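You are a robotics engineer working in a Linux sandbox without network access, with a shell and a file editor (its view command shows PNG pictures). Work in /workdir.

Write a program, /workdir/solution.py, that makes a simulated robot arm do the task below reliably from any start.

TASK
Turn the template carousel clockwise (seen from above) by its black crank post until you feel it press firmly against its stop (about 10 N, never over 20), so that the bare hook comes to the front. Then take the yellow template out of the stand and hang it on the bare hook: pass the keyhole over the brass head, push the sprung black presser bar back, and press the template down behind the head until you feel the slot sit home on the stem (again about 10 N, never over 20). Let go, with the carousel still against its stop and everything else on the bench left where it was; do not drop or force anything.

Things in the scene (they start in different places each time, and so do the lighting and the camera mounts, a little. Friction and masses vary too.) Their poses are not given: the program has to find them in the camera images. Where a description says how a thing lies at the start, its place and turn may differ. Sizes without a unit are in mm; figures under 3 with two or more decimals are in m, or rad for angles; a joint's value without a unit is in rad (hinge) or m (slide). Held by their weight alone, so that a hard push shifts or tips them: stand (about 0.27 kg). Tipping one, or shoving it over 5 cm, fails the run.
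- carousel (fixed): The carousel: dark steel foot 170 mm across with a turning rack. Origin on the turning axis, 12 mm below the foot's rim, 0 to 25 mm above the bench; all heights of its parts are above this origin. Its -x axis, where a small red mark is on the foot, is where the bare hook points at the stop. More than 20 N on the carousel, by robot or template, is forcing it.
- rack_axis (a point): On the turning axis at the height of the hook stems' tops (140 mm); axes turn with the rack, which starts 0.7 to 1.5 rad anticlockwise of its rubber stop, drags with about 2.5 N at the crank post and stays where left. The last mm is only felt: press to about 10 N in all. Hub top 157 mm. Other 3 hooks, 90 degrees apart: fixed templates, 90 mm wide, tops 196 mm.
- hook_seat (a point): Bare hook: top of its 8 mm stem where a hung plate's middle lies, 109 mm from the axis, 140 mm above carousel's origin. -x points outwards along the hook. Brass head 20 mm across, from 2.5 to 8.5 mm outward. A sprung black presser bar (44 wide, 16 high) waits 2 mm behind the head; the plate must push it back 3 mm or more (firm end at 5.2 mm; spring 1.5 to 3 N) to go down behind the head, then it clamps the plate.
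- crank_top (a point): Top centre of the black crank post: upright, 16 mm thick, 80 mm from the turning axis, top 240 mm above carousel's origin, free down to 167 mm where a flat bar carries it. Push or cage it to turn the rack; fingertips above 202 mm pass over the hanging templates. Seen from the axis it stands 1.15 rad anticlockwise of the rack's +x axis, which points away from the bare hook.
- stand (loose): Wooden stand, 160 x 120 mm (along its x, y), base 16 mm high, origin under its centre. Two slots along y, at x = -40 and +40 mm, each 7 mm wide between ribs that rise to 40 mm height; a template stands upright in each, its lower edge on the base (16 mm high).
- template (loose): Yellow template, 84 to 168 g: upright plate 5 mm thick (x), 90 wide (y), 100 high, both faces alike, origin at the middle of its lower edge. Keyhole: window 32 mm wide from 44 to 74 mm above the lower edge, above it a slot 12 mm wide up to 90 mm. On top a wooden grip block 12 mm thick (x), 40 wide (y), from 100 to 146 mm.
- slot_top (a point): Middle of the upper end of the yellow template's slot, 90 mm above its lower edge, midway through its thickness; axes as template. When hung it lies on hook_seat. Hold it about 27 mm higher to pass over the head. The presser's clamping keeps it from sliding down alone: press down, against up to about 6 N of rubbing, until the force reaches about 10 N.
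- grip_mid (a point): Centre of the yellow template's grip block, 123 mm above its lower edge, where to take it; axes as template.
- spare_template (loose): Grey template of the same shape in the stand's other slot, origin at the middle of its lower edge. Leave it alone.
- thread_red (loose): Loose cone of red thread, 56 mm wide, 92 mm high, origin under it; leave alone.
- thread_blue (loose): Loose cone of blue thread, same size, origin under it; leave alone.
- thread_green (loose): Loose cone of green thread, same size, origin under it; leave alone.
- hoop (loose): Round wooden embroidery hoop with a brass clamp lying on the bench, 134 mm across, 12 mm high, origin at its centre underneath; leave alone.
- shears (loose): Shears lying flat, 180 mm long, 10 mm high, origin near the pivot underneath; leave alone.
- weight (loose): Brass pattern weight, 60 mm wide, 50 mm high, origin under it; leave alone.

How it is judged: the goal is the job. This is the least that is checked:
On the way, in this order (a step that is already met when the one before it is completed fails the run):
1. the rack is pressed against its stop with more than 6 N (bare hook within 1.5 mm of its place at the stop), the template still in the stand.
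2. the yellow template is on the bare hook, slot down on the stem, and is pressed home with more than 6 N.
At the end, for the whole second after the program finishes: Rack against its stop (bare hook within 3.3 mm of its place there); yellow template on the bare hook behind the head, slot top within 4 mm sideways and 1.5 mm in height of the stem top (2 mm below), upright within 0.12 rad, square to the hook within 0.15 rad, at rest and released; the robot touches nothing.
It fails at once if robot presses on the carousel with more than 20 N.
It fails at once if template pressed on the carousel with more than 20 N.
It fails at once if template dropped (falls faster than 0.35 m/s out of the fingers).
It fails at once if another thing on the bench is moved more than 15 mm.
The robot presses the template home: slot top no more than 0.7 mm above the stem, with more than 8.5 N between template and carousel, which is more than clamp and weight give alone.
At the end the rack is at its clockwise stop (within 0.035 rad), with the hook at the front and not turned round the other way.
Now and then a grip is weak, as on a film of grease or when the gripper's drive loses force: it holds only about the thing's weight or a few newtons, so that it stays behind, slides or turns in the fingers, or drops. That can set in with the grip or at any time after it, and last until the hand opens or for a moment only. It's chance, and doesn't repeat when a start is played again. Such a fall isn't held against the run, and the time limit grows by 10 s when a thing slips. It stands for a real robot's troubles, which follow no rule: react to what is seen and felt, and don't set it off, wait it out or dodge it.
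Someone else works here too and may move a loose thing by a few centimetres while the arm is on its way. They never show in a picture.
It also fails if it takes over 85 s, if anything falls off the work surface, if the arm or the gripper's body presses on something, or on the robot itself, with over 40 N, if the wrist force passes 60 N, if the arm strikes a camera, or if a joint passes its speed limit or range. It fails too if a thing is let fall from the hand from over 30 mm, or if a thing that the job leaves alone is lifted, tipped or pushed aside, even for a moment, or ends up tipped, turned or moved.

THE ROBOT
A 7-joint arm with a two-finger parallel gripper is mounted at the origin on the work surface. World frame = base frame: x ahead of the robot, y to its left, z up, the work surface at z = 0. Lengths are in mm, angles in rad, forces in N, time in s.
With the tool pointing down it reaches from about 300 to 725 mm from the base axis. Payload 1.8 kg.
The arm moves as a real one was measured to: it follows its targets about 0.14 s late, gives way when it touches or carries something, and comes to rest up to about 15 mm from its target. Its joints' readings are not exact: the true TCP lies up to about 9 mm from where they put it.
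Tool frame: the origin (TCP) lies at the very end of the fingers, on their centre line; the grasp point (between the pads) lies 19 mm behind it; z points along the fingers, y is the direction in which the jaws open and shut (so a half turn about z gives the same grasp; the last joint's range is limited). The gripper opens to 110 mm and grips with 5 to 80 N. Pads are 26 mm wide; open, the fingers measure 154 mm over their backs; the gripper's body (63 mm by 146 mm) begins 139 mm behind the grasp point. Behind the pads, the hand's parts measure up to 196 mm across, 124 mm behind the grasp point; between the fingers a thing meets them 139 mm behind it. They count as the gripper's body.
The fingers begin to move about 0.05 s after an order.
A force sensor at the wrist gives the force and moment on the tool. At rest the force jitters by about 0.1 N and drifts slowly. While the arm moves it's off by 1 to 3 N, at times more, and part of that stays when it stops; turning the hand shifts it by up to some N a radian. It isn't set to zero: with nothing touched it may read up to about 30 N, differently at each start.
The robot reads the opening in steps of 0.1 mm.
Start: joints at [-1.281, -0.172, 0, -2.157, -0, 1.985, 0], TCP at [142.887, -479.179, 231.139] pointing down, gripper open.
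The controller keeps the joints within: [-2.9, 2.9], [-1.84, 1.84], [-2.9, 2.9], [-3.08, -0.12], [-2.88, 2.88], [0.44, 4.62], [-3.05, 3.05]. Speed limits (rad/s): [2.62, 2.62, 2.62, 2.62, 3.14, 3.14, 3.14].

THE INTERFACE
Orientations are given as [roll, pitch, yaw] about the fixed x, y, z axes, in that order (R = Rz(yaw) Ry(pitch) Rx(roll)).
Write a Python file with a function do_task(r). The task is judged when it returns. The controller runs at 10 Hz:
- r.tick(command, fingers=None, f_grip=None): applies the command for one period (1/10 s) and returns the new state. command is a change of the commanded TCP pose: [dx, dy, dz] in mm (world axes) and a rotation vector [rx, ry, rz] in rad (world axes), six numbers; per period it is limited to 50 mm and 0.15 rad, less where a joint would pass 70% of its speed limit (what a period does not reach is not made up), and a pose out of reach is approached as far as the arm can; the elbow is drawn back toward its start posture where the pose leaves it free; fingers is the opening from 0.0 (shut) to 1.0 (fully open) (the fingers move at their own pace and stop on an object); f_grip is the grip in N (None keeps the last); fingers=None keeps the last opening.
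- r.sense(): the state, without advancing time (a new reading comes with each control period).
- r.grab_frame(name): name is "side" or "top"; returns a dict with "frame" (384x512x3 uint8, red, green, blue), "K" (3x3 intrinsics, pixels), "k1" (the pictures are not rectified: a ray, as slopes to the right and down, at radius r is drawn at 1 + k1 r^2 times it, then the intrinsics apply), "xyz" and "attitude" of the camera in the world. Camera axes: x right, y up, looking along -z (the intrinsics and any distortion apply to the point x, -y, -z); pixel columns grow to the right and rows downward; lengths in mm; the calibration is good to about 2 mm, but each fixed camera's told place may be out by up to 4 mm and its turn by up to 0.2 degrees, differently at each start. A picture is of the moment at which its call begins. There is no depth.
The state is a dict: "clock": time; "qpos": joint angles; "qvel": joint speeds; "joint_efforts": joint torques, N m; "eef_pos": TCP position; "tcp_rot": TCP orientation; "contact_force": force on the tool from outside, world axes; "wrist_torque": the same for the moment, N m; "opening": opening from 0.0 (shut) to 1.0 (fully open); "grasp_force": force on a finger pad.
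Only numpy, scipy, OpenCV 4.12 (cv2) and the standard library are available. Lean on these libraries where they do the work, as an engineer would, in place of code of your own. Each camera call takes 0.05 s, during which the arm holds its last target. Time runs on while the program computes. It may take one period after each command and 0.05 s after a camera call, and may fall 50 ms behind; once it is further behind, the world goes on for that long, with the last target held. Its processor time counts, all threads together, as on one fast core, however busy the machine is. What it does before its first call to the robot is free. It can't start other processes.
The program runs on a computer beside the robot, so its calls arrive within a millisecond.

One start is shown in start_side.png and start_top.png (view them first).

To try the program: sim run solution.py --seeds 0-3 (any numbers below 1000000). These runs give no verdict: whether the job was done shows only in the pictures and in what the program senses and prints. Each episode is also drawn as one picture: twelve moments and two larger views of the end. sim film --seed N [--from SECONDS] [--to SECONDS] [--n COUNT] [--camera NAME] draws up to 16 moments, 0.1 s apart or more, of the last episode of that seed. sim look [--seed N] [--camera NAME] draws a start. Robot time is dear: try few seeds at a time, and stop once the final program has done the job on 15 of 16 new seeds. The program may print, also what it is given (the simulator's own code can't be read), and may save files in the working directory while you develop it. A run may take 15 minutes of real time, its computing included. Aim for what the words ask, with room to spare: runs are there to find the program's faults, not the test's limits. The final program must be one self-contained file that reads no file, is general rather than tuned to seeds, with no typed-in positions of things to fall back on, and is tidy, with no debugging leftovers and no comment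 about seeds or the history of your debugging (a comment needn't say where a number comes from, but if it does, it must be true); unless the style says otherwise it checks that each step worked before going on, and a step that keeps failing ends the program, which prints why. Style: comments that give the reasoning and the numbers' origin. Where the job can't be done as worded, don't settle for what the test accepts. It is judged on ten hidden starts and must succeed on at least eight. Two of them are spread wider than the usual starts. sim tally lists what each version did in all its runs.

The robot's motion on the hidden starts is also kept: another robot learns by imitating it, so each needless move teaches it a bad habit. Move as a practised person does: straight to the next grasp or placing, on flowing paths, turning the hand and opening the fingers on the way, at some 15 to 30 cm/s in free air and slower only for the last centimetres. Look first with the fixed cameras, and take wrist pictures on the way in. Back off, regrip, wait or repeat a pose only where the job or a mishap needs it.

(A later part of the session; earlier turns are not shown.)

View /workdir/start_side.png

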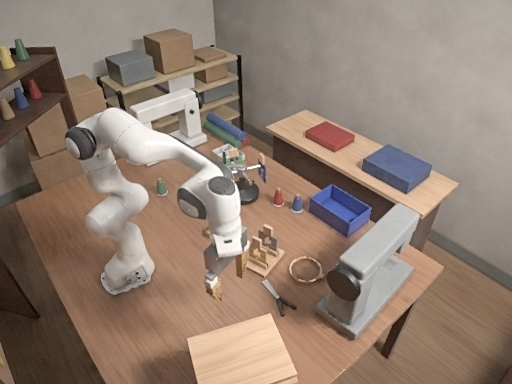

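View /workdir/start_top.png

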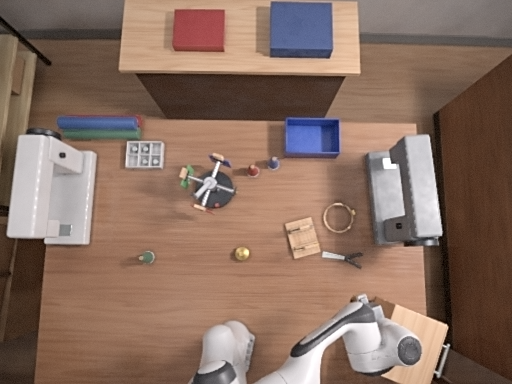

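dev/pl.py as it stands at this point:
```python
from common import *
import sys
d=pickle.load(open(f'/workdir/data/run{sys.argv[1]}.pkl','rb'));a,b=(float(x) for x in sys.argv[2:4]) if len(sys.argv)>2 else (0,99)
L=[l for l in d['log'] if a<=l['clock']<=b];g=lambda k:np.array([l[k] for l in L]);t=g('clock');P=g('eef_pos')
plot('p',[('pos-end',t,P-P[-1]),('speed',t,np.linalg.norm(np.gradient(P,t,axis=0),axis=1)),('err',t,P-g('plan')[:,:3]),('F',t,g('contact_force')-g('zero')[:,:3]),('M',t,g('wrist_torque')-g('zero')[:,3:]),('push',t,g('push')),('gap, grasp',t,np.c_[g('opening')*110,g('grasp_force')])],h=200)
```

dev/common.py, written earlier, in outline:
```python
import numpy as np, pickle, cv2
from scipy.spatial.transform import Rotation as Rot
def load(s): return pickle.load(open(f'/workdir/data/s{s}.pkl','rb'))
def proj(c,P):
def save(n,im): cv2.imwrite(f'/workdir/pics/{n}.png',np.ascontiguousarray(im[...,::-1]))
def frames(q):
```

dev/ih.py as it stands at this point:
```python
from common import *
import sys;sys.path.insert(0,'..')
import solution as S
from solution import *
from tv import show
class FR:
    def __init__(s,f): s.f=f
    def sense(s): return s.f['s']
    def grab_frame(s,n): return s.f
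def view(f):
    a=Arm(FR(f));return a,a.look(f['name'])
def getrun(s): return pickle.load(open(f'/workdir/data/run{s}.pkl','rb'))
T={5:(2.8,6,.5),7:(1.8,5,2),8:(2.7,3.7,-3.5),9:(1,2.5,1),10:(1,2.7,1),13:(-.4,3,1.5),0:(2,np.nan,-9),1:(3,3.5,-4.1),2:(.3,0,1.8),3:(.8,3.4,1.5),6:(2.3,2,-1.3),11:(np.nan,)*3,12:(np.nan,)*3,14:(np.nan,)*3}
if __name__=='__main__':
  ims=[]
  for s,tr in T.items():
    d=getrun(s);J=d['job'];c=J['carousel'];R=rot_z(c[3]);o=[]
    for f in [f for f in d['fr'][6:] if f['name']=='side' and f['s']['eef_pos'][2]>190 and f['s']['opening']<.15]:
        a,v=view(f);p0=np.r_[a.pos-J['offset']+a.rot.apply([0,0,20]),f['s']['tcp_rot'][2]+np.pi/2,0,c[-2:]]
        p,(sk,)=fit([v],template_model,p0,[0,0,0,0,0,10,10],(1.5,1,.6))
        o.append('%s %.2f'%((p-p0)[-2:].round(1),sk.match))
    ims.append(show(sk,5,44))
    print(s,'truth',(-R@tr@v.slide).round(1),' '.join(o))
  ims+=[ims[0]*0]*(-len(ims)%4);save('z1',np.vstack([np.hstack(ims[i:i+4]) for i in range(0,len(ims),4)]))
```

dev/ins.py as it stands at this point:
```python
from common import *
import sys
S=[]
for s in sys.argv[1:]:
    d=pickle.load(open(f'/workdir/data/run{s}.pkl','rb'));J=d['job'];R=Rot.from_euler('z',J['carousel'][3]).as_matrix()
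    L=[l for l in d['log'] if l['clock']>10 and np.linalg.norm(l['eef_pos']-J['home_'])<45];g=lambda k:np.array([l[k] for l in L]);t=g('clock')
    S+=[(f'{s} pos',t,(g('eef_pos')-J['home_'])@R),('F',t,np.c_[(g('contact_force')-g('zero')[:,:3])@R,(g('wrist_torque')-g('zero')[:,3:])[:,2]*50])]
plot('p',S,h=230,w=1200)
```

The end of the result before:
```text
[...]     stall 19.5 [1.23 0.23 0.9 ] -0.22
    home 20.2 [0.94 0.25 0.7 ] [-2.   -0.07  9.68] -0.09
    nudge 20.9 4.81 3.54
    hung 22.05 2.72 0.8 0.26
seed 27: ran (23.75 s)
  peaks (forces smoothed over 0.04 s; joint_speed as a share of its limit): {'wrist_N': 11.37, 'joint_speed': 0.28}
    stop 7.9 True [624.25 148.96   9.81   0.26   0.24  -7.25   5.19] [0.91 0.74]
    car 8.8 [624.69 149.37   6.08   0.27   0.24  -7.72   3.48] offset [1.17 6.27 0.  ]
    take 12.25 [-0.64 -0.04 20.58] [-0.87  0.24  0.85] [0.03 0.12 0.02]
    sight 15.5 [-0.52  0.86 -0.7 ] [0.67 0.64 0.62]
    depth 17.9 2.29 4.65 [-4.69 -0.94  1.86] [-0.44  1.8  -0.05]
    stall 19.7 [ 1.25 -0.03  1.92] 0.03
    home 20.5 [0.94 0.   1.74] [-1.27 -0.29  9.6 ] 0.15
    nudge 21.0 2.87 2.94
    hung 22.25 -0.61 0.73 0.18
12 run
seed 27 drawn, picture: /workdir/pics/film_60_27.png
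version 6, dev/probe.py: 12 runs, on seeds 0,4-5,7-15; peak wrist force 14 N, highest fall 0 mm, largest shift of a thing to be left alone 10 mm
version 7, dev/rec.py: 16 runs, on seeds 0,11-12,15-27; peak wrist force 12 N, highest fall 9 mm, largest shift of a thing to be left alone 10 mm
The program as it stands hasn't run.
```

```bash
cd /workdir/dev; python3 pl.py 24 11 25; cat > df.py <<'E'
from common import *
import sys
ims=[]
for s in sys.argv[1:]:
    d=pickle.load(open(f'/workdir/data/run{s}.pkl','rb'));F=[f for f in d['fr'] if f['name']=='side'];st=d['job']['stand']
    x,y=proj(F[0],[st[0],st[1],70]).astype(int)
    a,b=[f['frame'][y-32:y+32,x-32:x+32].astype(int) for f in (F[0],F[-1])]
    im=cv2.resize(np.hstack([b,np.clip(128+2*(b-a),0,255)]).astype(np.uint8),None,fx=3.6,fy=3.6,interpolation=cv2.INTER_CUBIC);cv2.putText(im,s,(2,14),0,.5,(255,255,0));ims.append(im)
ims+=[ims[0]*0]*(-len(ims)%4);save('z1',np.vstack([np.hstack(ims[i:i+4]) for i in range(0,len(ims),4)]))
E
python3 df.py 0 11 12 15 16 17 18 19 20 21 22 23 24 25 26 27
python3 - <<'E'
from ih import *
d=getrun(25);V=[view(f)[1] for f in d['fr'][:4]];print(d['job']['stand'])
save('z2',cv2.resize(np.vstack([np.hstack([v.rgb*(.6+.4*v.clear[...,None]) for v in V[i:i+2]]) for i in (0,2)]).astype(np.uint8),None,fx=1.7,fy=1.7))
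E
```

View /workdir/pics/p.png

View /workdir/pics/z1.png

View /workdir/pics/z2.png

```text
[681.38  39.6    0.13   0.     0.     0.     5.47  -9.03]
```

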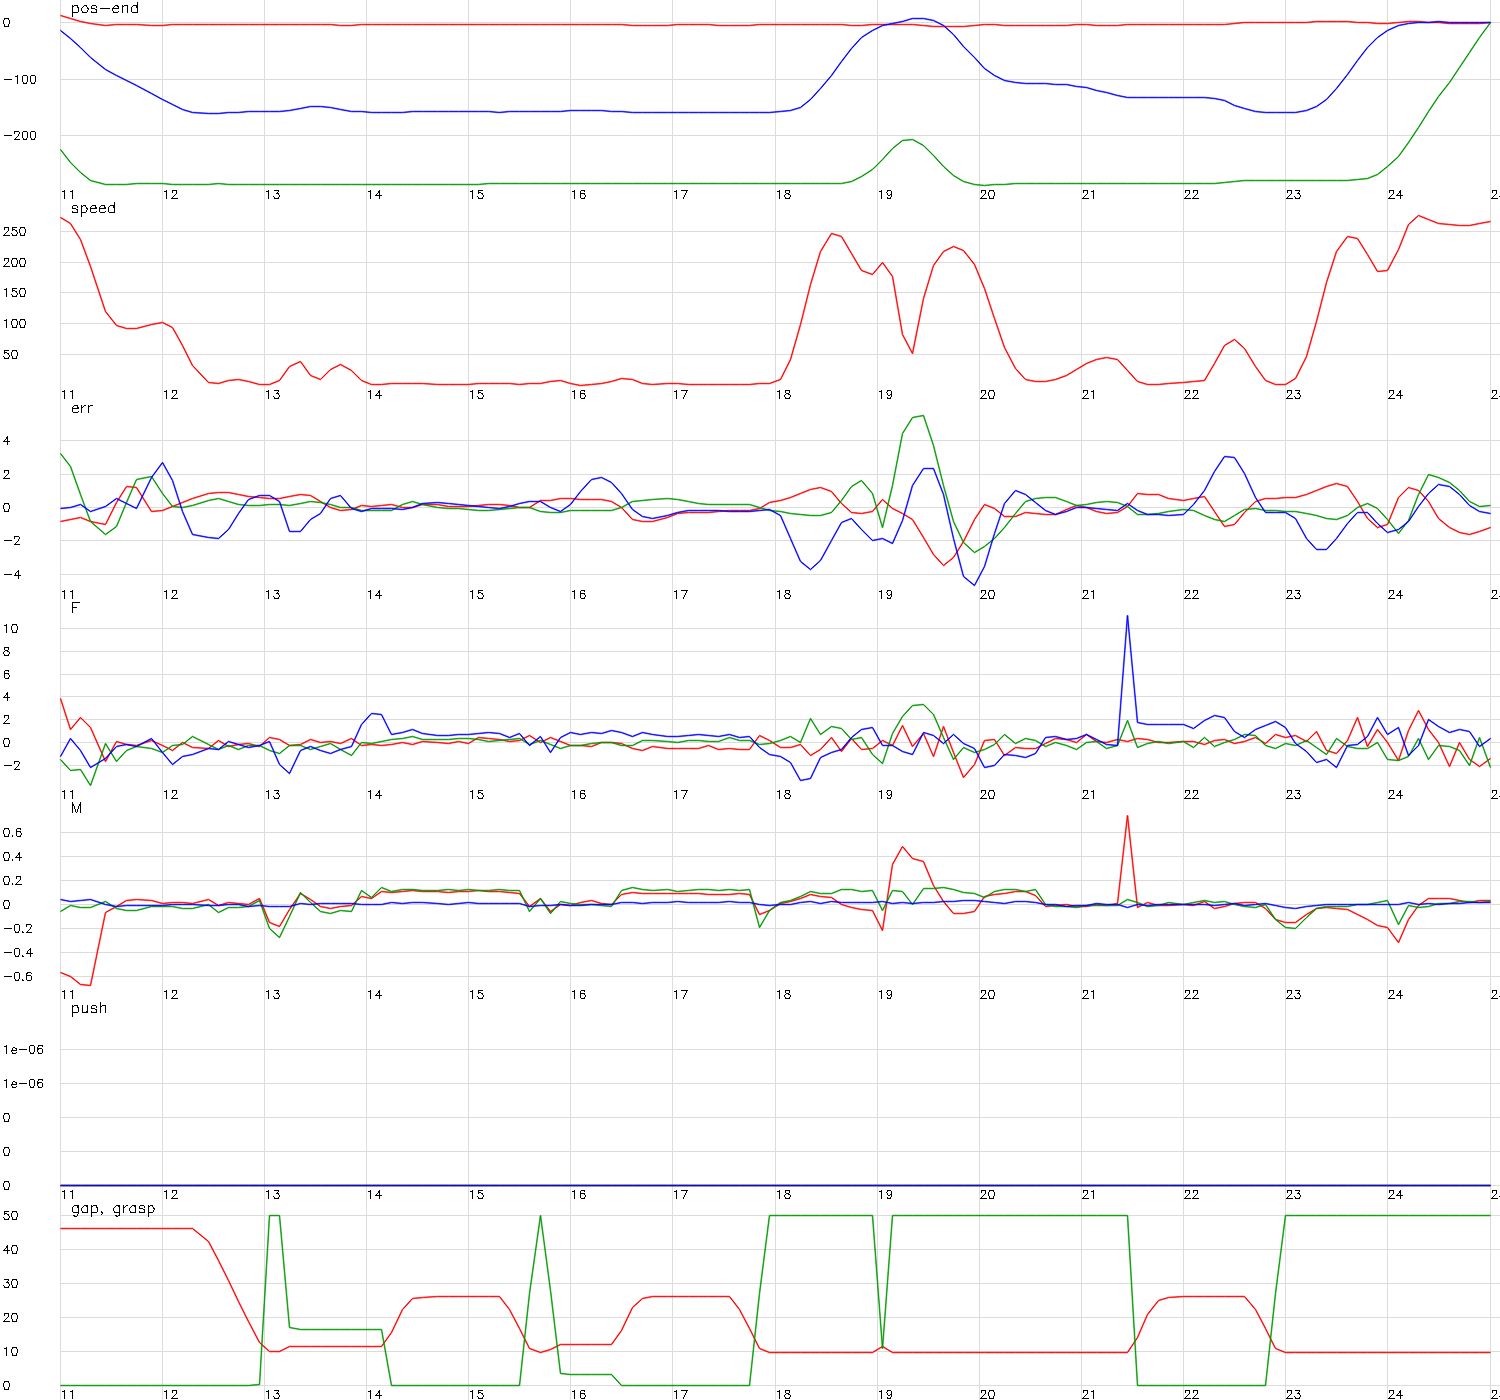

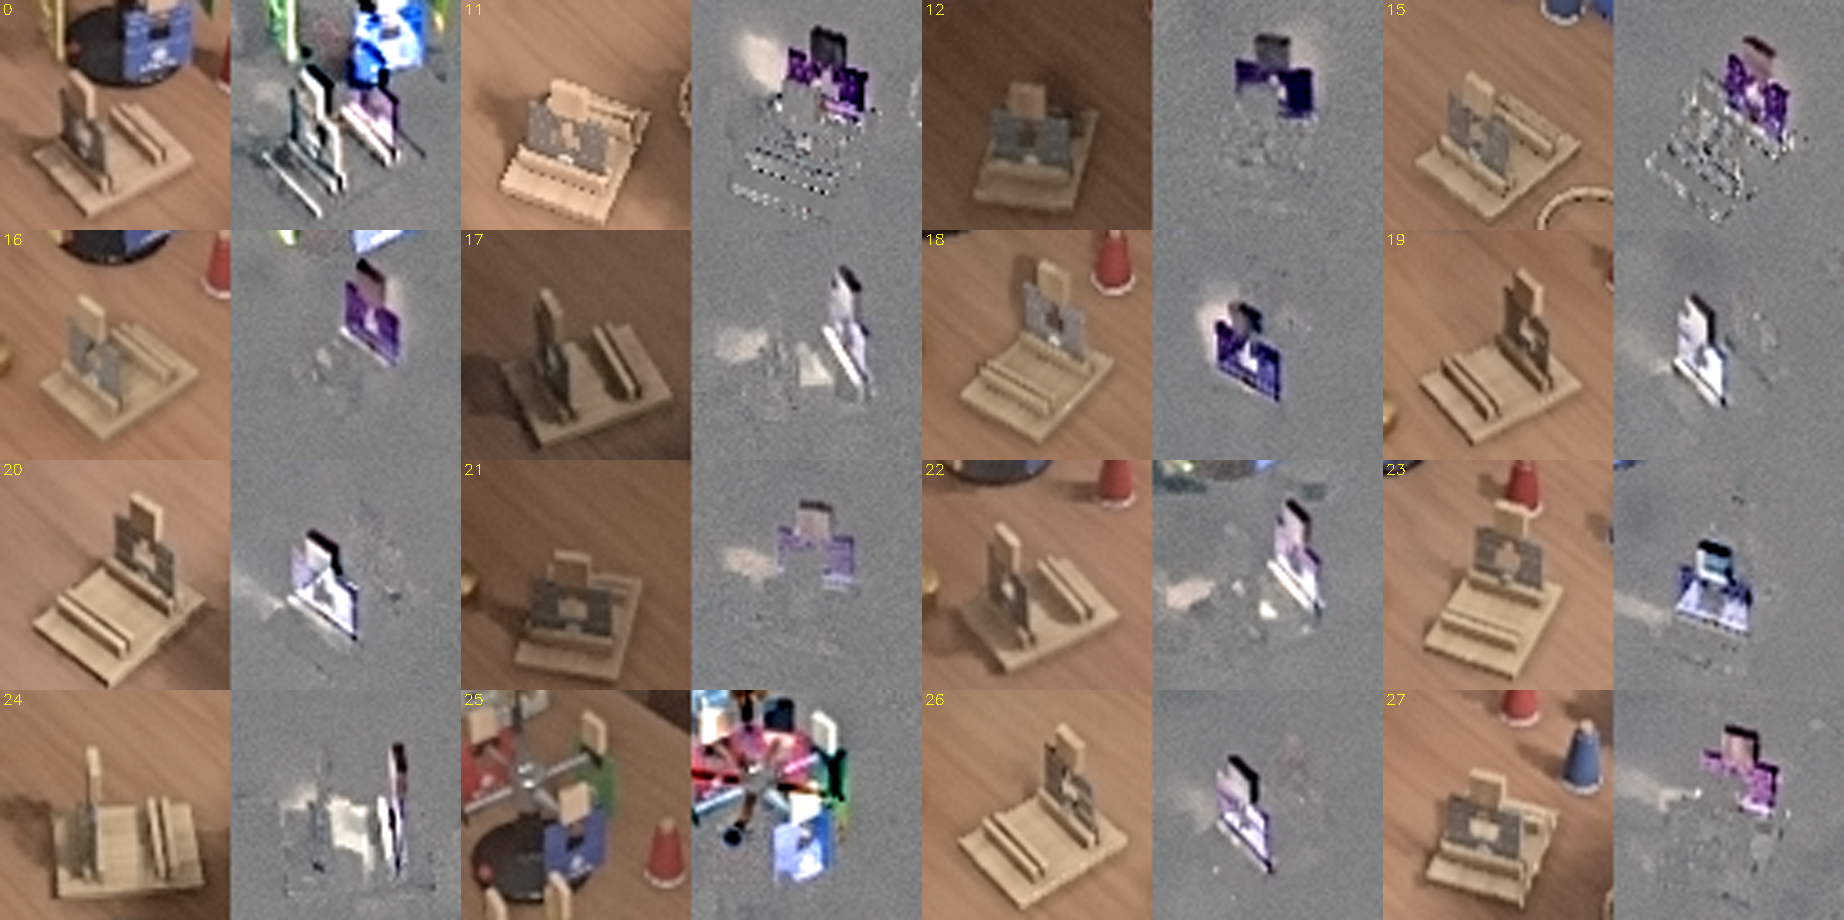

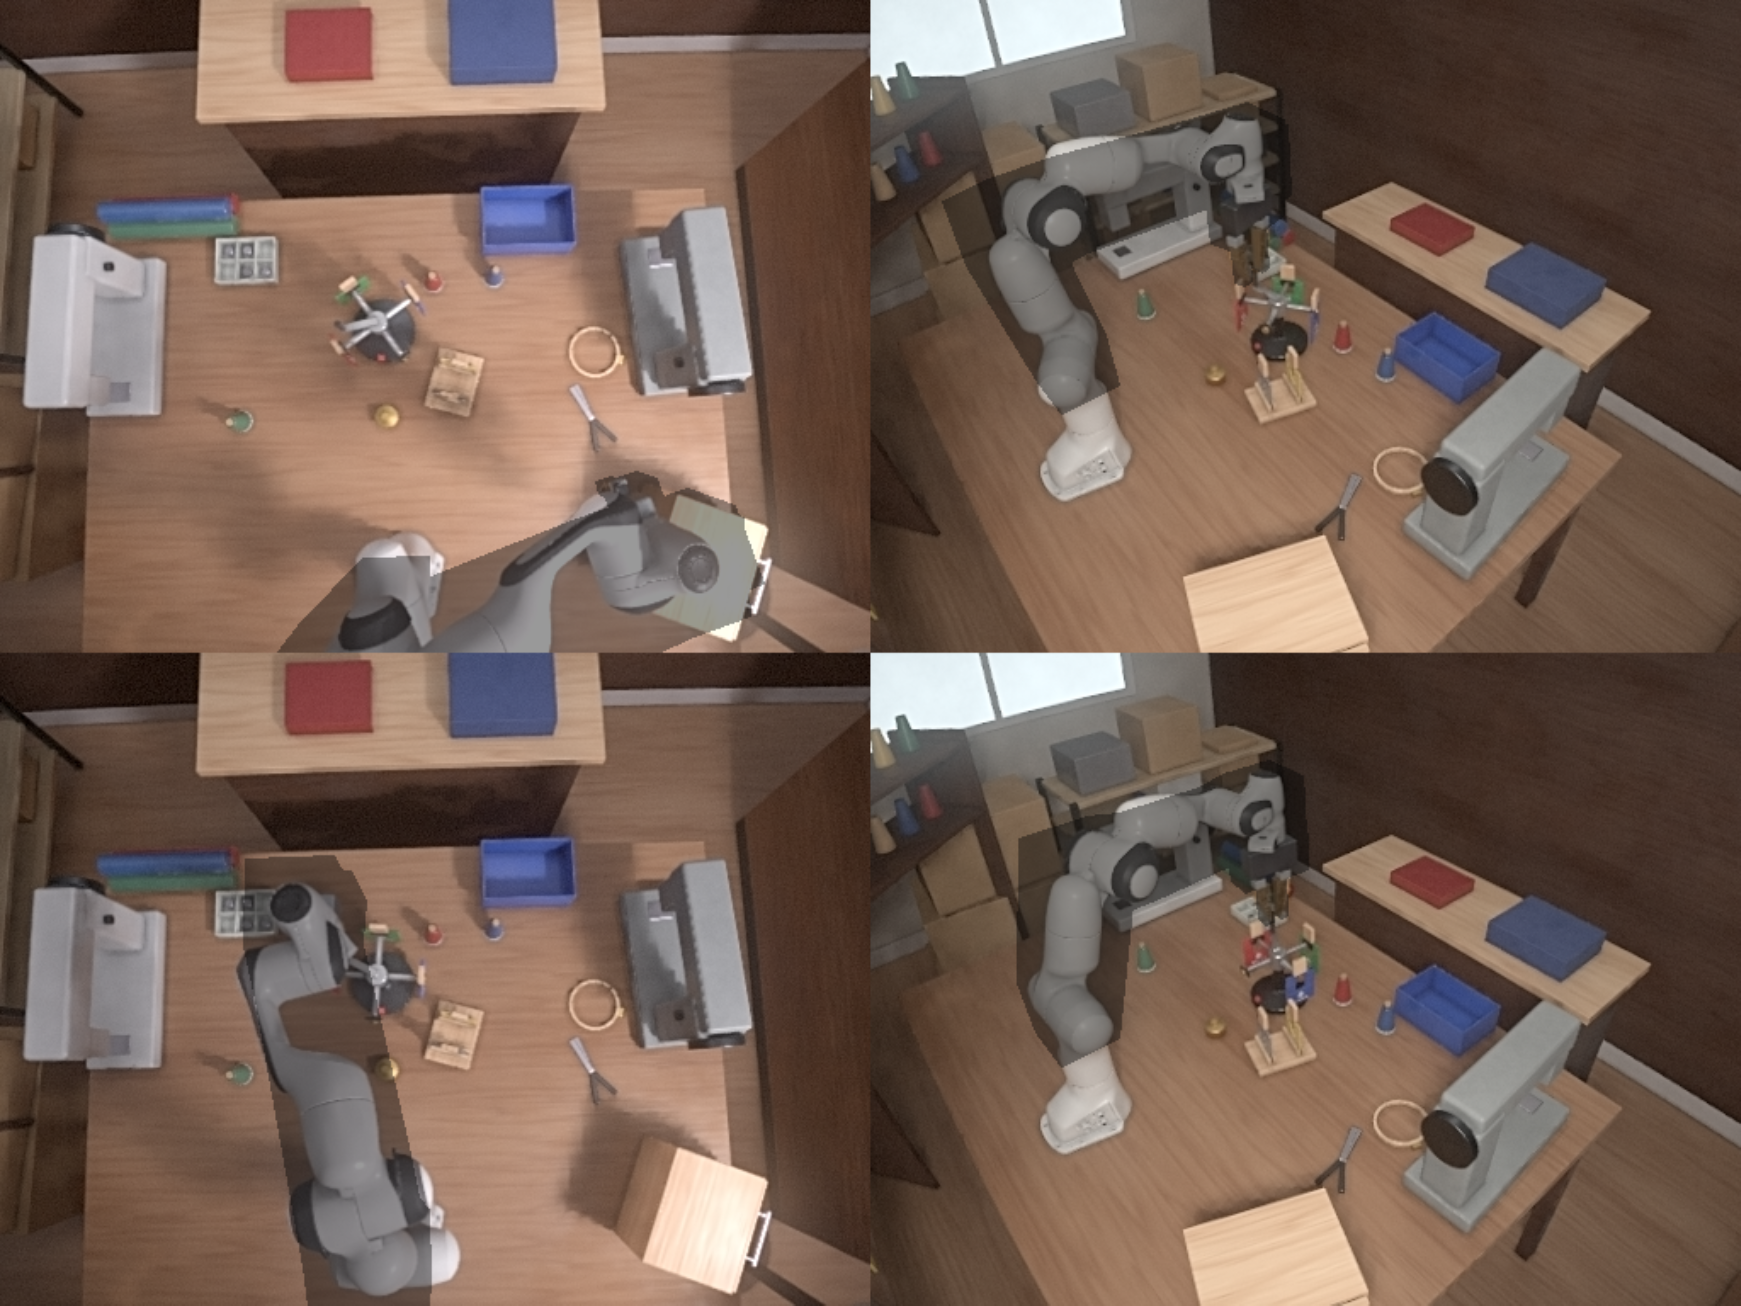

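```bash
cd /workdir/dev; python3 pl.py 25 3 8; cp ../pics/p.png ../pics/p2.png; python3 ins.py 19; python3 - <<'E'
from ih import *
ims=[]
for s in range(28):
    d=getrun(s);v=view(d['fr'][2])[1];st=d['job']['stand'] if s!=25 else np.array([470,-130,-.2])
    r,y,b=plan_tint(v,16);q=(PLAN-[st[0],st[1],0])@rot_z(st[2]);o=np.maximum(abs(q[...,0])-80,abs(q[...,1])-60)
    i,a=o<-5,(o>6)&(o<30);pc=lambda x:np.percentile(x,[20,50,80])
    print(s,pc(r[i]),pc(r[a]),pc(y[i]),pc(y[a]),pc(b[i]),pc(b[a]))
E
```

View /workdir/pics/p2.png

View /workdir/pics/p.png

```text
0 [-0.11 -0.1  -0.08] [-0.01  0.    0.01] [-0.06 -0.04  0.  ] [-0.01  0.    0.01] [0.9  1.22 1.29] [0.92 1.06 1.12]
1 [-0.13 -0.1  -0.08] [-0.    0.01  0.02] [-0.01  0.02  0.06] [0.   0.01 0.02] [0.85 1.01 1.3 ] [0.97 1.06 1.1 ]
2 [-0.09 -0.07 -0.03] [0.02 0.05 0.08] [-0.03  0.01  0.1 ] [0.02 0.06 0.1 ] [0.71 0.86 1.02] [0.61 0.71 0.9 ]
3 [-0.09 -0.08 -0.07] [0.01 0.02 0.03] [-0.01  0.01  0.03] [0.   0.01 0.03] [1.14 1.36 1.41] [0.9  1.   1.05]
4 [-0.1  -0.08 -0.07] [0.01 0.02 0.04] [-0.02 -0.    0.02] [0.   0.01 0.03] [1.03 1.14 1.24] [0.68 0.9  1.05]
5 [-0.12 -0.11 -0.1 ] [-0.01  0.01  0.02] [-0.03 -0.01  0.01] [-0.    0.01  0.02] [1.04 1.24 1.3 ] [0.86 1.03 1.09]
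6 [-0.09 -0.08 -0.05] [-0.01  0.01  0.03] [-0.05 -0.02  0.01] [0.   0.01 0.03] [0.89 1.19 1.31] [0.83 1.08 1.16]
7 [-0.09 -0.08 -0.06] [-0.    0.01  0.03] [0.   0.02 0.04] [-0.01  0.    0.03] [1.06 1.21 1.33] [0.69 0.83 1.03]
8 [-0.08 -0.07 -0.04] [0.   0.02 0.04] [-0.02  0.01  0.05] [-0.    0.01  0.03] [0.89 1.19 1.4 ] [0.81 0.92 1.07]
9 [-0.06 -0.05 -0.03] [0.01 0.03 0.05] [-0.02 -0.    0.02] [0.01 0.02 0.04] [1.   1.17 1.24] [0.88 0.98 1.06]
10 [-0.09 -0.08 -0.07] [0.   0.01 0.02] [0.01 0.02 0.05] [0.   0.01 0.03] [1.01 1.2  1.27] [0.96 1.02 1.06]
11 [-0.1  -0.08 -0.05] [-0.    0.01  0.04] [-0.05 -0.02  0.02] [-0.01  0.01  0.05] [0.83 1.1  1.34] [0.68 0.86 1.13]
12 [-0.11 -0.08 -0.05] [0.   0.01 0.03] [-0.04  0.01  0.06] [-0.    0.01  0.02] [0.73 0.88 1.18] [0.93 1.02 1.08]
13 [-0.09 -0.07 -0.05] [0.   0.01 0.02] [0.01 0.04 0.07] [0.   0.01 0.03] [0.82 1.02 1.25] [0.79 1.   1.05]
14 [-0.09 -0.07 -0.05] [0.01 0.02 0.03] [-0.01  0.02  0.05] [-0.    0.01  0.02] [0.87 1.13 1.27] [0.78 1.02 1.07]
15 [-0.11 -0.09 -0.06] [0.   0.01 0.03] [-0.    0.03  0.06] [0.01 0.02 0.04] [0.83 1.04 1.15] [0.83 0.97 1.03]
16 [-0.13 -0.11 -0.09] [0.01 0.03 0.04] [-0.02  0.01  0.06] [0.   0.01 0.03] [0.82 1.01 1.15] [0.8  0.99 1.05]
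17 [-0.07 -0.06 -0.03] [-0.    0.01  0.03] [0.   0.02 0.06] [0.   0.01 0.03] [0.87 1.13 1.34] [0.78 0.98 1.08]
18 [-0.11 -0.09 -0.07] [0.01 0.02 0.03] [-0.02  0.01  0.06] [0.   0.01 0.03] [0.76 1.05 1.16] [0.8  1.04 1.08]
19 [-0.1  -0.09 -0.07] [-0.    0.01  0.02] [-0.03 -0.02  0.01] [0.01 0.02 0.03] [1.02 1.12 1.17] [0.95 1.02 1.06]
20 [-0.1  -0.09 -0.08] [-0.01 -0.    0.01] [0.01 0.03 0.04] [-0.01 -0.    0.02] [1.1  1.19 1.25] [0.78 1.   1.08]
21 [-0.08 -0.06 -0.04] [0.02 0.03 0.04] [-0.01  0.    0.05] [0.01 0.02 0.03] [0.78 1.06 1.16] [0.9  1.02 1.07]
22 [-0.12 -0.11 -0.08] [0.   0.01 0.03] [-0.01  0.01  0.05] [-0.    0.01  0.03] [0.81 0.97 1.26] [0.74 1.03 1.09]
23 [-0.1  -0.09 -0.08] [-0.01 -0.    0.01] [0.01 0.03 0.04] [-0.01  0.    0.02] [1.07 1.18 1.24] [0.99 1.06 1.12]
24 [-0.11 -0.09 -0.05] [0.   0.03 0.07] [-0.04  0.    0.07] [0.01 0.03 0.08] [0.68 0.86 1.17] [0.63 0.75 1.05]
25 [-0.06 -0.05 -0.02] [0.   0.02 0.04] [-0.01  0.    0.03] [0.   0.01 0.03] [0.98 1.18 1.28] [0.91 0.99 1.05]
26 [-0.08 -0.07 -0.06] [0.   0.01 0.02] [-0.02 -0.    0.01] [-0.    0.01  0.02] [1.11 1.2  1.26] [0.97 1.05 1.09]
27 [-0.13 -0.12 -0.1 ] [0.01 0.02 0.04] [-0.02 -0.    0.02] [0.   0.01 0.03] [1.04 1.15 1.25] [0.73 0.88 1.03]
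```

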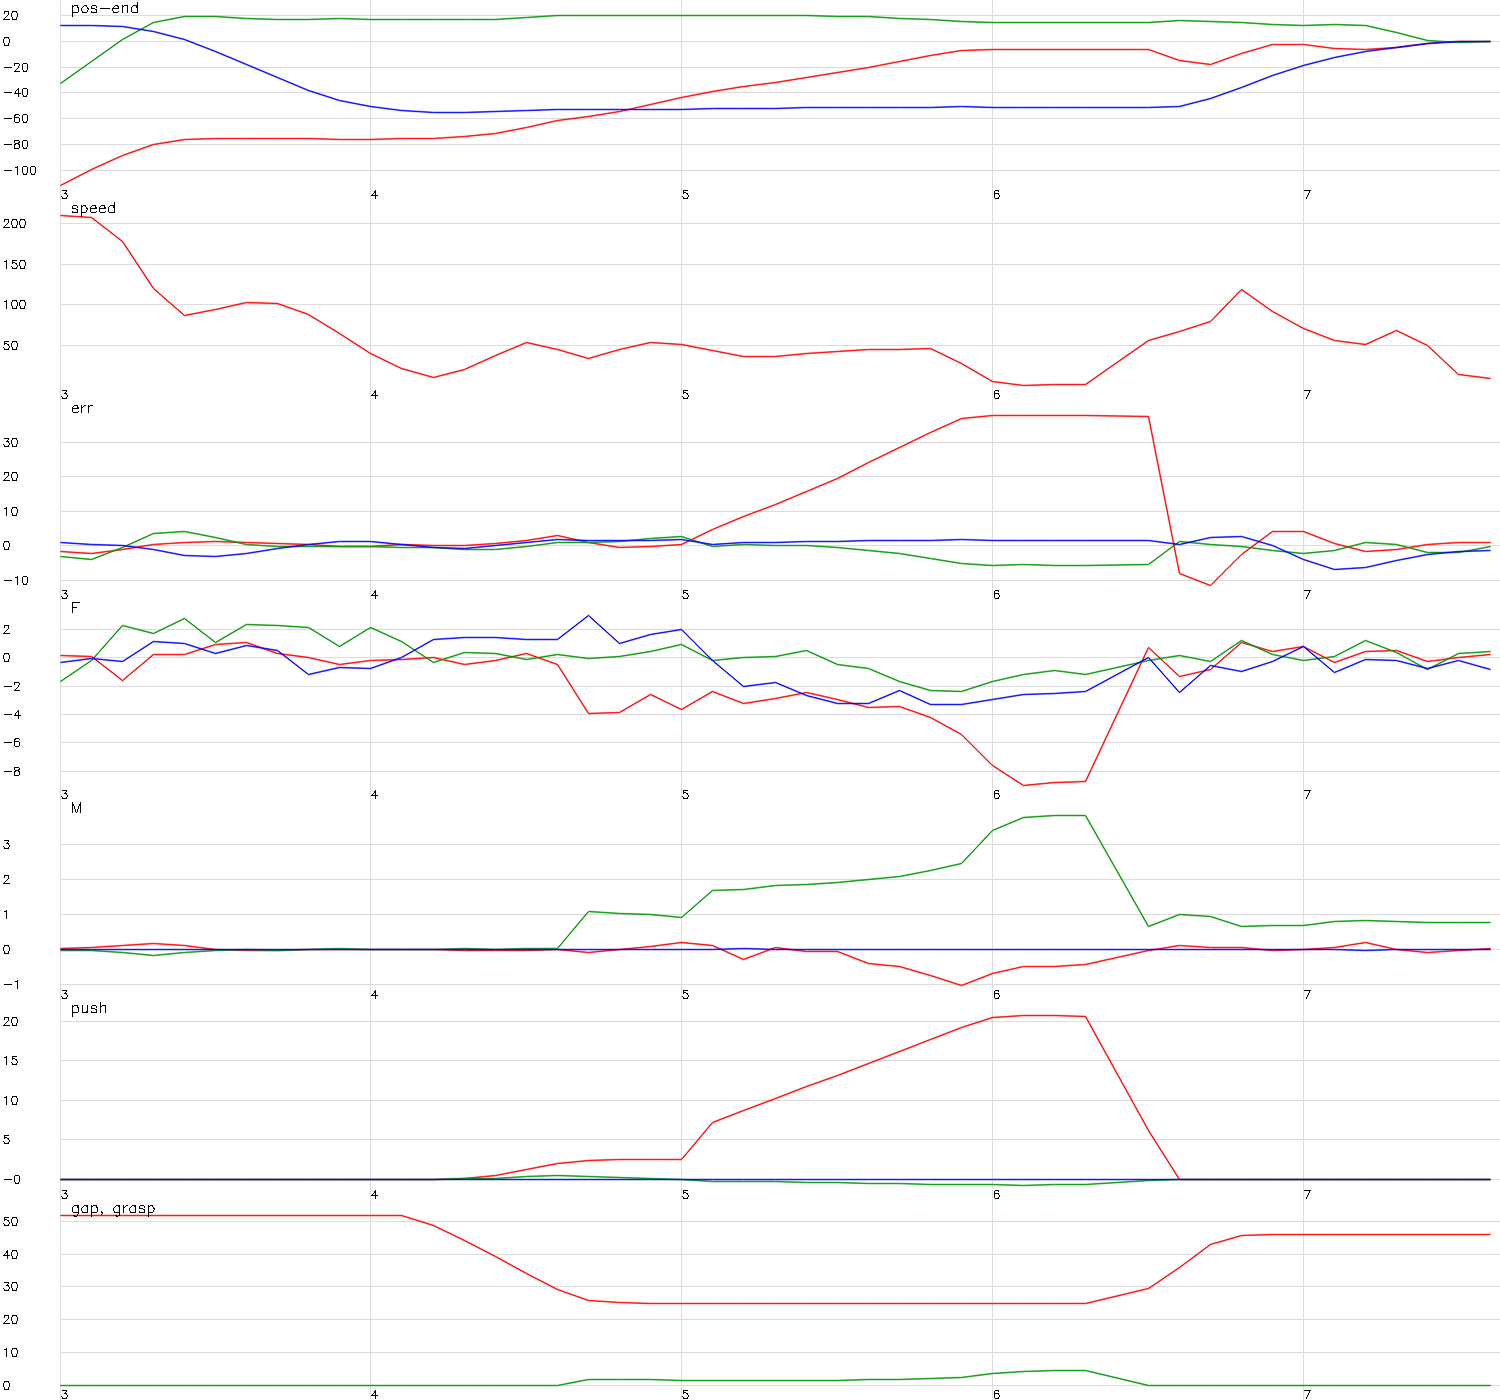

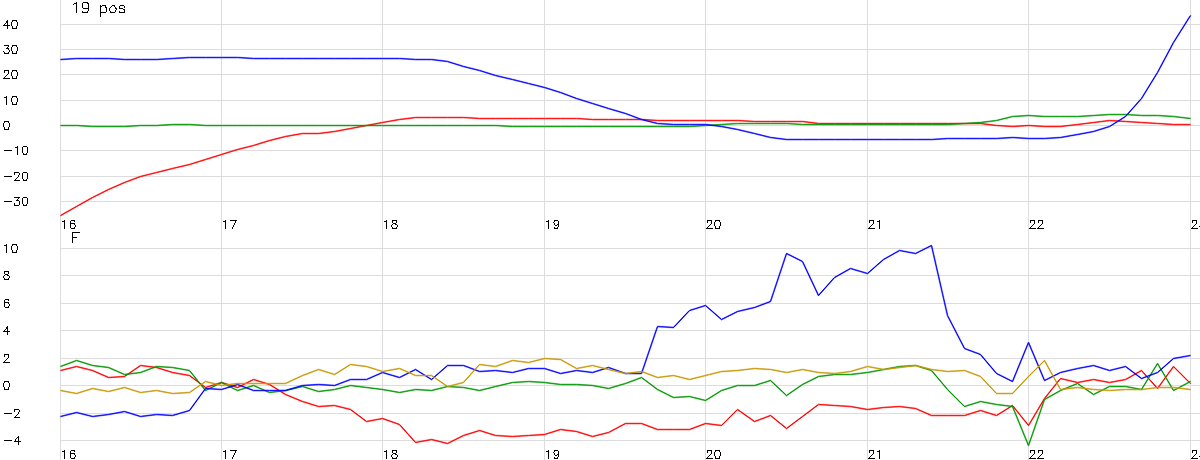

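```bash
cd /workdir/dev; cat > cat.py <<'E'
from common import *
import sys
np.set_printoptions(precision=1,suppress=True,linewidth=250)
for s in sys.argv[1:]:
    d=pickle.load(open(f'/workdir/data/run{s}.pkl','rb'));J=d['job'];h=J.get('home_',J.get('home'));R=Rot.from_euler('z',J['carousel'][3]).as_matrix()
    L=[l for l in d['log'] if l['clock']>12 and np.linalg.norm(l['eef_pos']-h)<30 and l['grasp_force']>1];g=lambda k:np.array([l[k] for l in L])
    P=(g('eef_pos')-h)@R;F=(g('contact_force')-g('zero')[:,:3])@R;M=(g('wrist_torque')-g('zero')[:,3:])@R
    z0=P[:,2].min();e=np.argmax(P[:,2]<z0+.35)+3;b=max(np.argmax(P[:,2]<P[5,2]-1.5),e-24)
    print(s,'home %.1f'%z0);
    for n,v in (('z',P[b:e,2]-z0),('Fz',F[b:e,2]),('x',P[b:e,0]),('Fx',M[b:e,1]/.375),('Fy',M[b:e,0]/.375)): print('  %2s'%n,' '.join('%5.1f'%x for x in v))
E
python3 cat.py 19 3 1 6 2 5 12 16 21 27 0
```

```text
19 home -5.5
   z  29.0  27.2  25.3  23.7  22.2  20.4  18.5  16.4  14.4  12.3  10.2   8.1   6.2   6.1   6.1   5.8   5.1   3.8   2.5   1.0   0.1   0.1   0.2
  Fz   1.5   1.0   1.1   0.9   1.2   1.3   0.9   1.1   0.9   1.3   0.9   0.8   4.3   4.3   5.4   5.9   4.8   5.4   5.7   6.1   9.6   9.1   6.6
   x   3.1   2.9   2.8   2.8   2.8   2.7   2.7   2.7   2.6   2.5   2.4   2.3   2.1   2.1   2.1   2.0   2.0   1.9   1.8   1.8   1.8   1.6   1.0
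  Fx   4.2   3.9   3.9   3.9   4.0   4.0   4.0   4.1   3.7   3.3   3.0   2.9   3.7   3.4   3.3   3.2   2.9   2.6   2.5   2.4   3.5   2.2   1.4
  Fy   0.0   0.1   0.2   0.2   0.1   0.1   0.0   0.0   0.0   0.0   0.1   0.1  -0.3  -0.6  -0.7  -0.6  -0.3  -0.2  -0.0   0.0  -0.8   0.0   0.8
3 home 1.5
   z  23.0  20.9  18.6  16.3  15.9  15.7  14.8  12.7   8.9   5.0   1.9   0.4   0.4   0.3   0.1   0.0
  Fz   1.1   0.5   0.9   4.3   3.4   3.8   3.1   1.6   0.8   0.6   1.2   5.4   6.1   7.9  11.2   9.7
   x   3.7   3.7   3.6   3.7   3.6   3.6   3.6   3.5   3.6   3.5   3.1   2.7   2.7   2.6   2.4   1.9
  Fx   3.9   3.9   3.8   4.5   4.4   4.5   4.1   3.5   3.5   3.1   2.8   3.9   3.7   3.3   2.1   0.6
  Fy   0.2   0.1   0.1   0.4   0.0   0.5   1.1   1.1   1.6   1.5   1.6   1.8   1.5   1.5   1.6   1.8
1 home -4.1
   z  29.1  27.3  24.7  22.1  19.8  17.8  16.0  15.5  14.7  12.9   9.6   6.5   3.8   1.7   0.4   0.4   0.3   0.3   0.1
  Fz   1.5   1.8   1.0   1.2   1.7   1.8   4.4   3.2   2.8   2.0   0.9   2.1   1.2   1.3   4.6   5.5   6.9   7.8  10.5
   x   5.9   5.9   5.9   5.8   5.9   5.9   5.9   5.7   5.6   4.7   3.6   3.6   3.6   3.5   3.5   3.5   3.5   3.4   3.2
  Fx   4.7   4.5   4.2   4.2   4.3   4.4   5.1   3.9   3.0   2.7   1.9   1.6   1.5   1.4   2.5   2.6   2.4   2.3   1.2
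  Fy   0.3   0.3   0.2   0.2   0.2   0.2   0.7   0.6   1.2   1.4   1.3   1.5   1.7   1.7   1.8   1.8   1.9   1.9   2.0
6 home -1.3
   z  25.6  23.9  21.8  19.5  17.4  15.4  14.2  12.9  10.7   8.0   5.2   2.7   0.7   0.4   0.4   0.3   0.1   0.0
  Fz   1.7   1.9   1.0   1.6   2.0   2.0   2.3   1.9   1.4   1.0   1.0   1.1   3.0   6.0   6.2   7.6  10.6   9.1
   x   5.1   5.1   5.1   5.2   5.2   5.2   5.1   5.1   5.0   4.5   3.4   2.9   2.8   2.8   2.8   2.7   2.5   2.3
  Fx   4.2   4.3   4.2   4.4   4.5   4.6   4.5   4.2   3.3   2.9   2.5   1.8   1.7   3.0   3.0   2.6   1.3  -0.9
  Fy   0.2   0.2   0.1   0.1   0.0   0.3   0.4   0.7   0.9   1.1   1.1   0.9   0.7   0.5   0.4   0.4   0.4   0.8
2 home 1.8
   z  23.3  22.0  20.2  18.1  16.0  13.8  11.7   9.6   7.6   5.5   3.2   1.0   0.4   0.4   0.3   0.2   0.1
  Fz   0.6   1.2   1.0   0.4   0.1   0.5   0.7   0.8   0.4   0.1   0.3   0.3   5.3   5.8   7.1   8.0  10.5
   x   3.0   2.9   2.9   2.9   2.9   2.9   2.9   2.9   2.8   2.4   1.3   0.8   0.8   0.8   0.7   0.7   0.5
  Fx   4.2   4.0   3.9   4.0   4.1   4.1   4.2   4.0   3.3   2.9   2.6   1.9   3.2   3.0   2.6   2.2   1.1
  Fy   0.5   0.4   0.3   0.2   0.3   0.2   0.2   0.2   0.2   0.2   0.2   0.1  -0.6  -0.8  -0.9  -0.9  -0.9
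5 home 0.5
   z  23.7  21.8  19.7  17.5  15.4  13.4  11.5   9.5   7.5   5.5   3.5   1.5   0.3   0.3   0.3
  Fz   2.4   2.0   2.2   2.1   1.9   2.0   1.5   1.5   2.0   1.5   2.1   1.9   5.8   5.8   7.0
   x   3.4   3.4   3.4   3.4   3.4   3.4   3.4   3.4   3.4   3.4   3.3   3.3   3.3   3.3   3.3
  Fx   4.5   4.3   4.2   4.1   4.1   4.2   4.1   4.0   4.1   4.0   3.7   3.7   5.2   5.1   4.8
  Fy   0.3   0.2   0.1  -0.0  -0.0  -0.0  -0.0  -0.1  -0.1  -0.1  -0.1  -0.1  -1.2  -1.0  -1.1
12 home -1.3
   z  27.5  27.5  27.5  27.5  27.5  27.5  27.3  26.6  25.0  23.3  21.7  20.2  18.7  16.7  15.9  15.8  15.4  13.9  10.6   6.4   2.8   0.3   0.2   0.1
  Fz   0.1   0.0   0.3   0.2   0.7   1.3   0.5   1.6   1.4   1.0   1.7   1.1   1.1   0.9   3.4   4.2   4.2   3.2   1.5   1.1   1.3   8.8   7.9   9.4
   x  -0.4   0.6   1.5   2.6   3.8   4.6   4.7   4.6   4.4   4.2   4.2   4.1   4.1   4.1   4.1   4.1   4.0   4.0   3.9   4.0   4.0   3.9   3.8   3.7
  Fx   1.8   2.1   2.4   2.7   3.1   4.7   4.7   4.8   4.3   4.0   4.0   4.0   3.9   3.9   4.5   4.8   4.5   3.9   3.2   3.5   3.1   4.8   3.5   2.9
  Fy  -0.3  -0.0  -0.3  -0.3  -0.5  -0.2  -0.0  -0.0   0.0   0.2   0.2   0.2   0.1  -0.0  -0.3  -0.3   0.3   0.9   0.2   1.2   0.7  -0.4  -0.2  -0.1
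16 home 0.2
   z  24.8  23.5  21.9  20.3  19.0  17.5  15.6  13.6  11.4   9.3   7.2   5.1   2.9   0.8   0.3   0.3   0.2
  Fz   1.8   1.3   1.0   1.3   1.1   1.1   1.6   1.4   1.0   1.2   1.3   0.9   1.6   1.1   4.4   5.3   6.5
   x   3.0   2.6   2.5   2.4   2.4   2.4   2.4   2.5   2.4   2.4   2.3   2.3   2.1   1.9   1.9   1.9   1.9
  Fx   4.8   4.0   3.6   3.6   3.8   3.9   4.0   4.0   4.1   3.7   3.3   3.0   2.9   2.8   3.7   3.6   3.7
  Fy   0.0   0.1   0.1   0.2   0.1   0.0   0.0   0.0  -0.0   0.0   0.0   0.0   0.0   0.0  -0.1  -0.2  -0.4
21 home 1.0
   z  23.7  22.3  20.7  19.1  17.7  16.1  14.3  12.2  10.1   7.9   5.8   3.8   1.7   0.3   0.3   0.3
  Fz   1.4   1.5   1.7   1.1   1.3   1.0   0.8   1.3   1.0   1.3   1.2   1.2   0.9   4.1   4.7   6.1
   x   2.6   2.3   2.1   2.0   2.0   2.0   2.0   2.1   2.1   2.0   1.9   1.9   1.7   1.6   1.6   1.6
  Fx   4.8   4.2   3.9   3.8   3.9   3.9   4.0   4.0   4.0   3.7   3.3   3.0   2.9   3.7   3.5   3.5
  Fy   0.0   0.2   0.2   0.4   0.3   0.3   0.2   0.2   0.2   0.2   0.2   0.2   0.2  -0.8  -0.4  -0.6
27 home 1.7
   z  22.6  21.5  20.1  18.5  17.1  15.5  13.6  11.6   9.4   7.3   5.3   3.2   1.3   0.3   0.3   0.2
  Fz   1.8   1.2   1.4   1.4   1.3   1.4   1.5   0.8   1.8   1.7   2.1   1.2   1.5   4.9   5.1   6.3
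   x   2.2   1.8   1.7   1.6   1.6   1.6   1.6   1.6   1.6   1.6   1.5   1.4   1.3   1.3   1.3   1.3
  Fx   4.9   4.0   3.7   3.5   3.7   3.9   4.0   4.0   4.1   3.7   3.3   3.0   2.9   3.6   3.6   3.7
  Fy   0.1   0.0  -0.0  -0.0  -0.0  -0.1  -0.1  -0.1  -0.1  -0.1  -0.1  -0.1  -0.1   0.1   0.0  -0.0
0 home -2.9
   z  29.4  29.4  29.3  29.0  28.6  28.5  27.7  26.6  25.1  23.5  22.0  20.3  18.4  16.3  14.1  11.9   9.8   7.8   5.7   3.7   1.6   0.3   0.3   0.3
  Fz   0.5   0.7   1.1   1.3   0.9   0.7   1.6   1.1   1.1   0.7   1.2   1.2   1.1   1.5   0.8   0.9   0.8   0.7   0.0   0.7   1.2   4.3   4.5   5.8
   x   3.5   4.6   5.8   6.3   6.5   6.6   6.5   6.1   5.9   5.8   5.8   5.8   5.8   5.8   5.8   5.8   5.7   5.6   5.3   5.0   4.7   4.7   4.7   4.7
  Fx   2.5   2.9   3.3   4.5   5.0   5.2   5.1   4.2   3.9   3.7   3.8   3.9   3.9   4.0   4.0   3.7   3.3   3.1   3.0   2.9   2.8   3.5   3.4   3.6
  Fy   0.2   0.0  -0.0   0.1   0.1   0.1   0.2   0.3   0.3   0.4   0.4   0.3   0.2   0.2   0.2   0.2   0.2   0.2   0.2   0.2   0.2  -0.3  -0.3  -0.4
```

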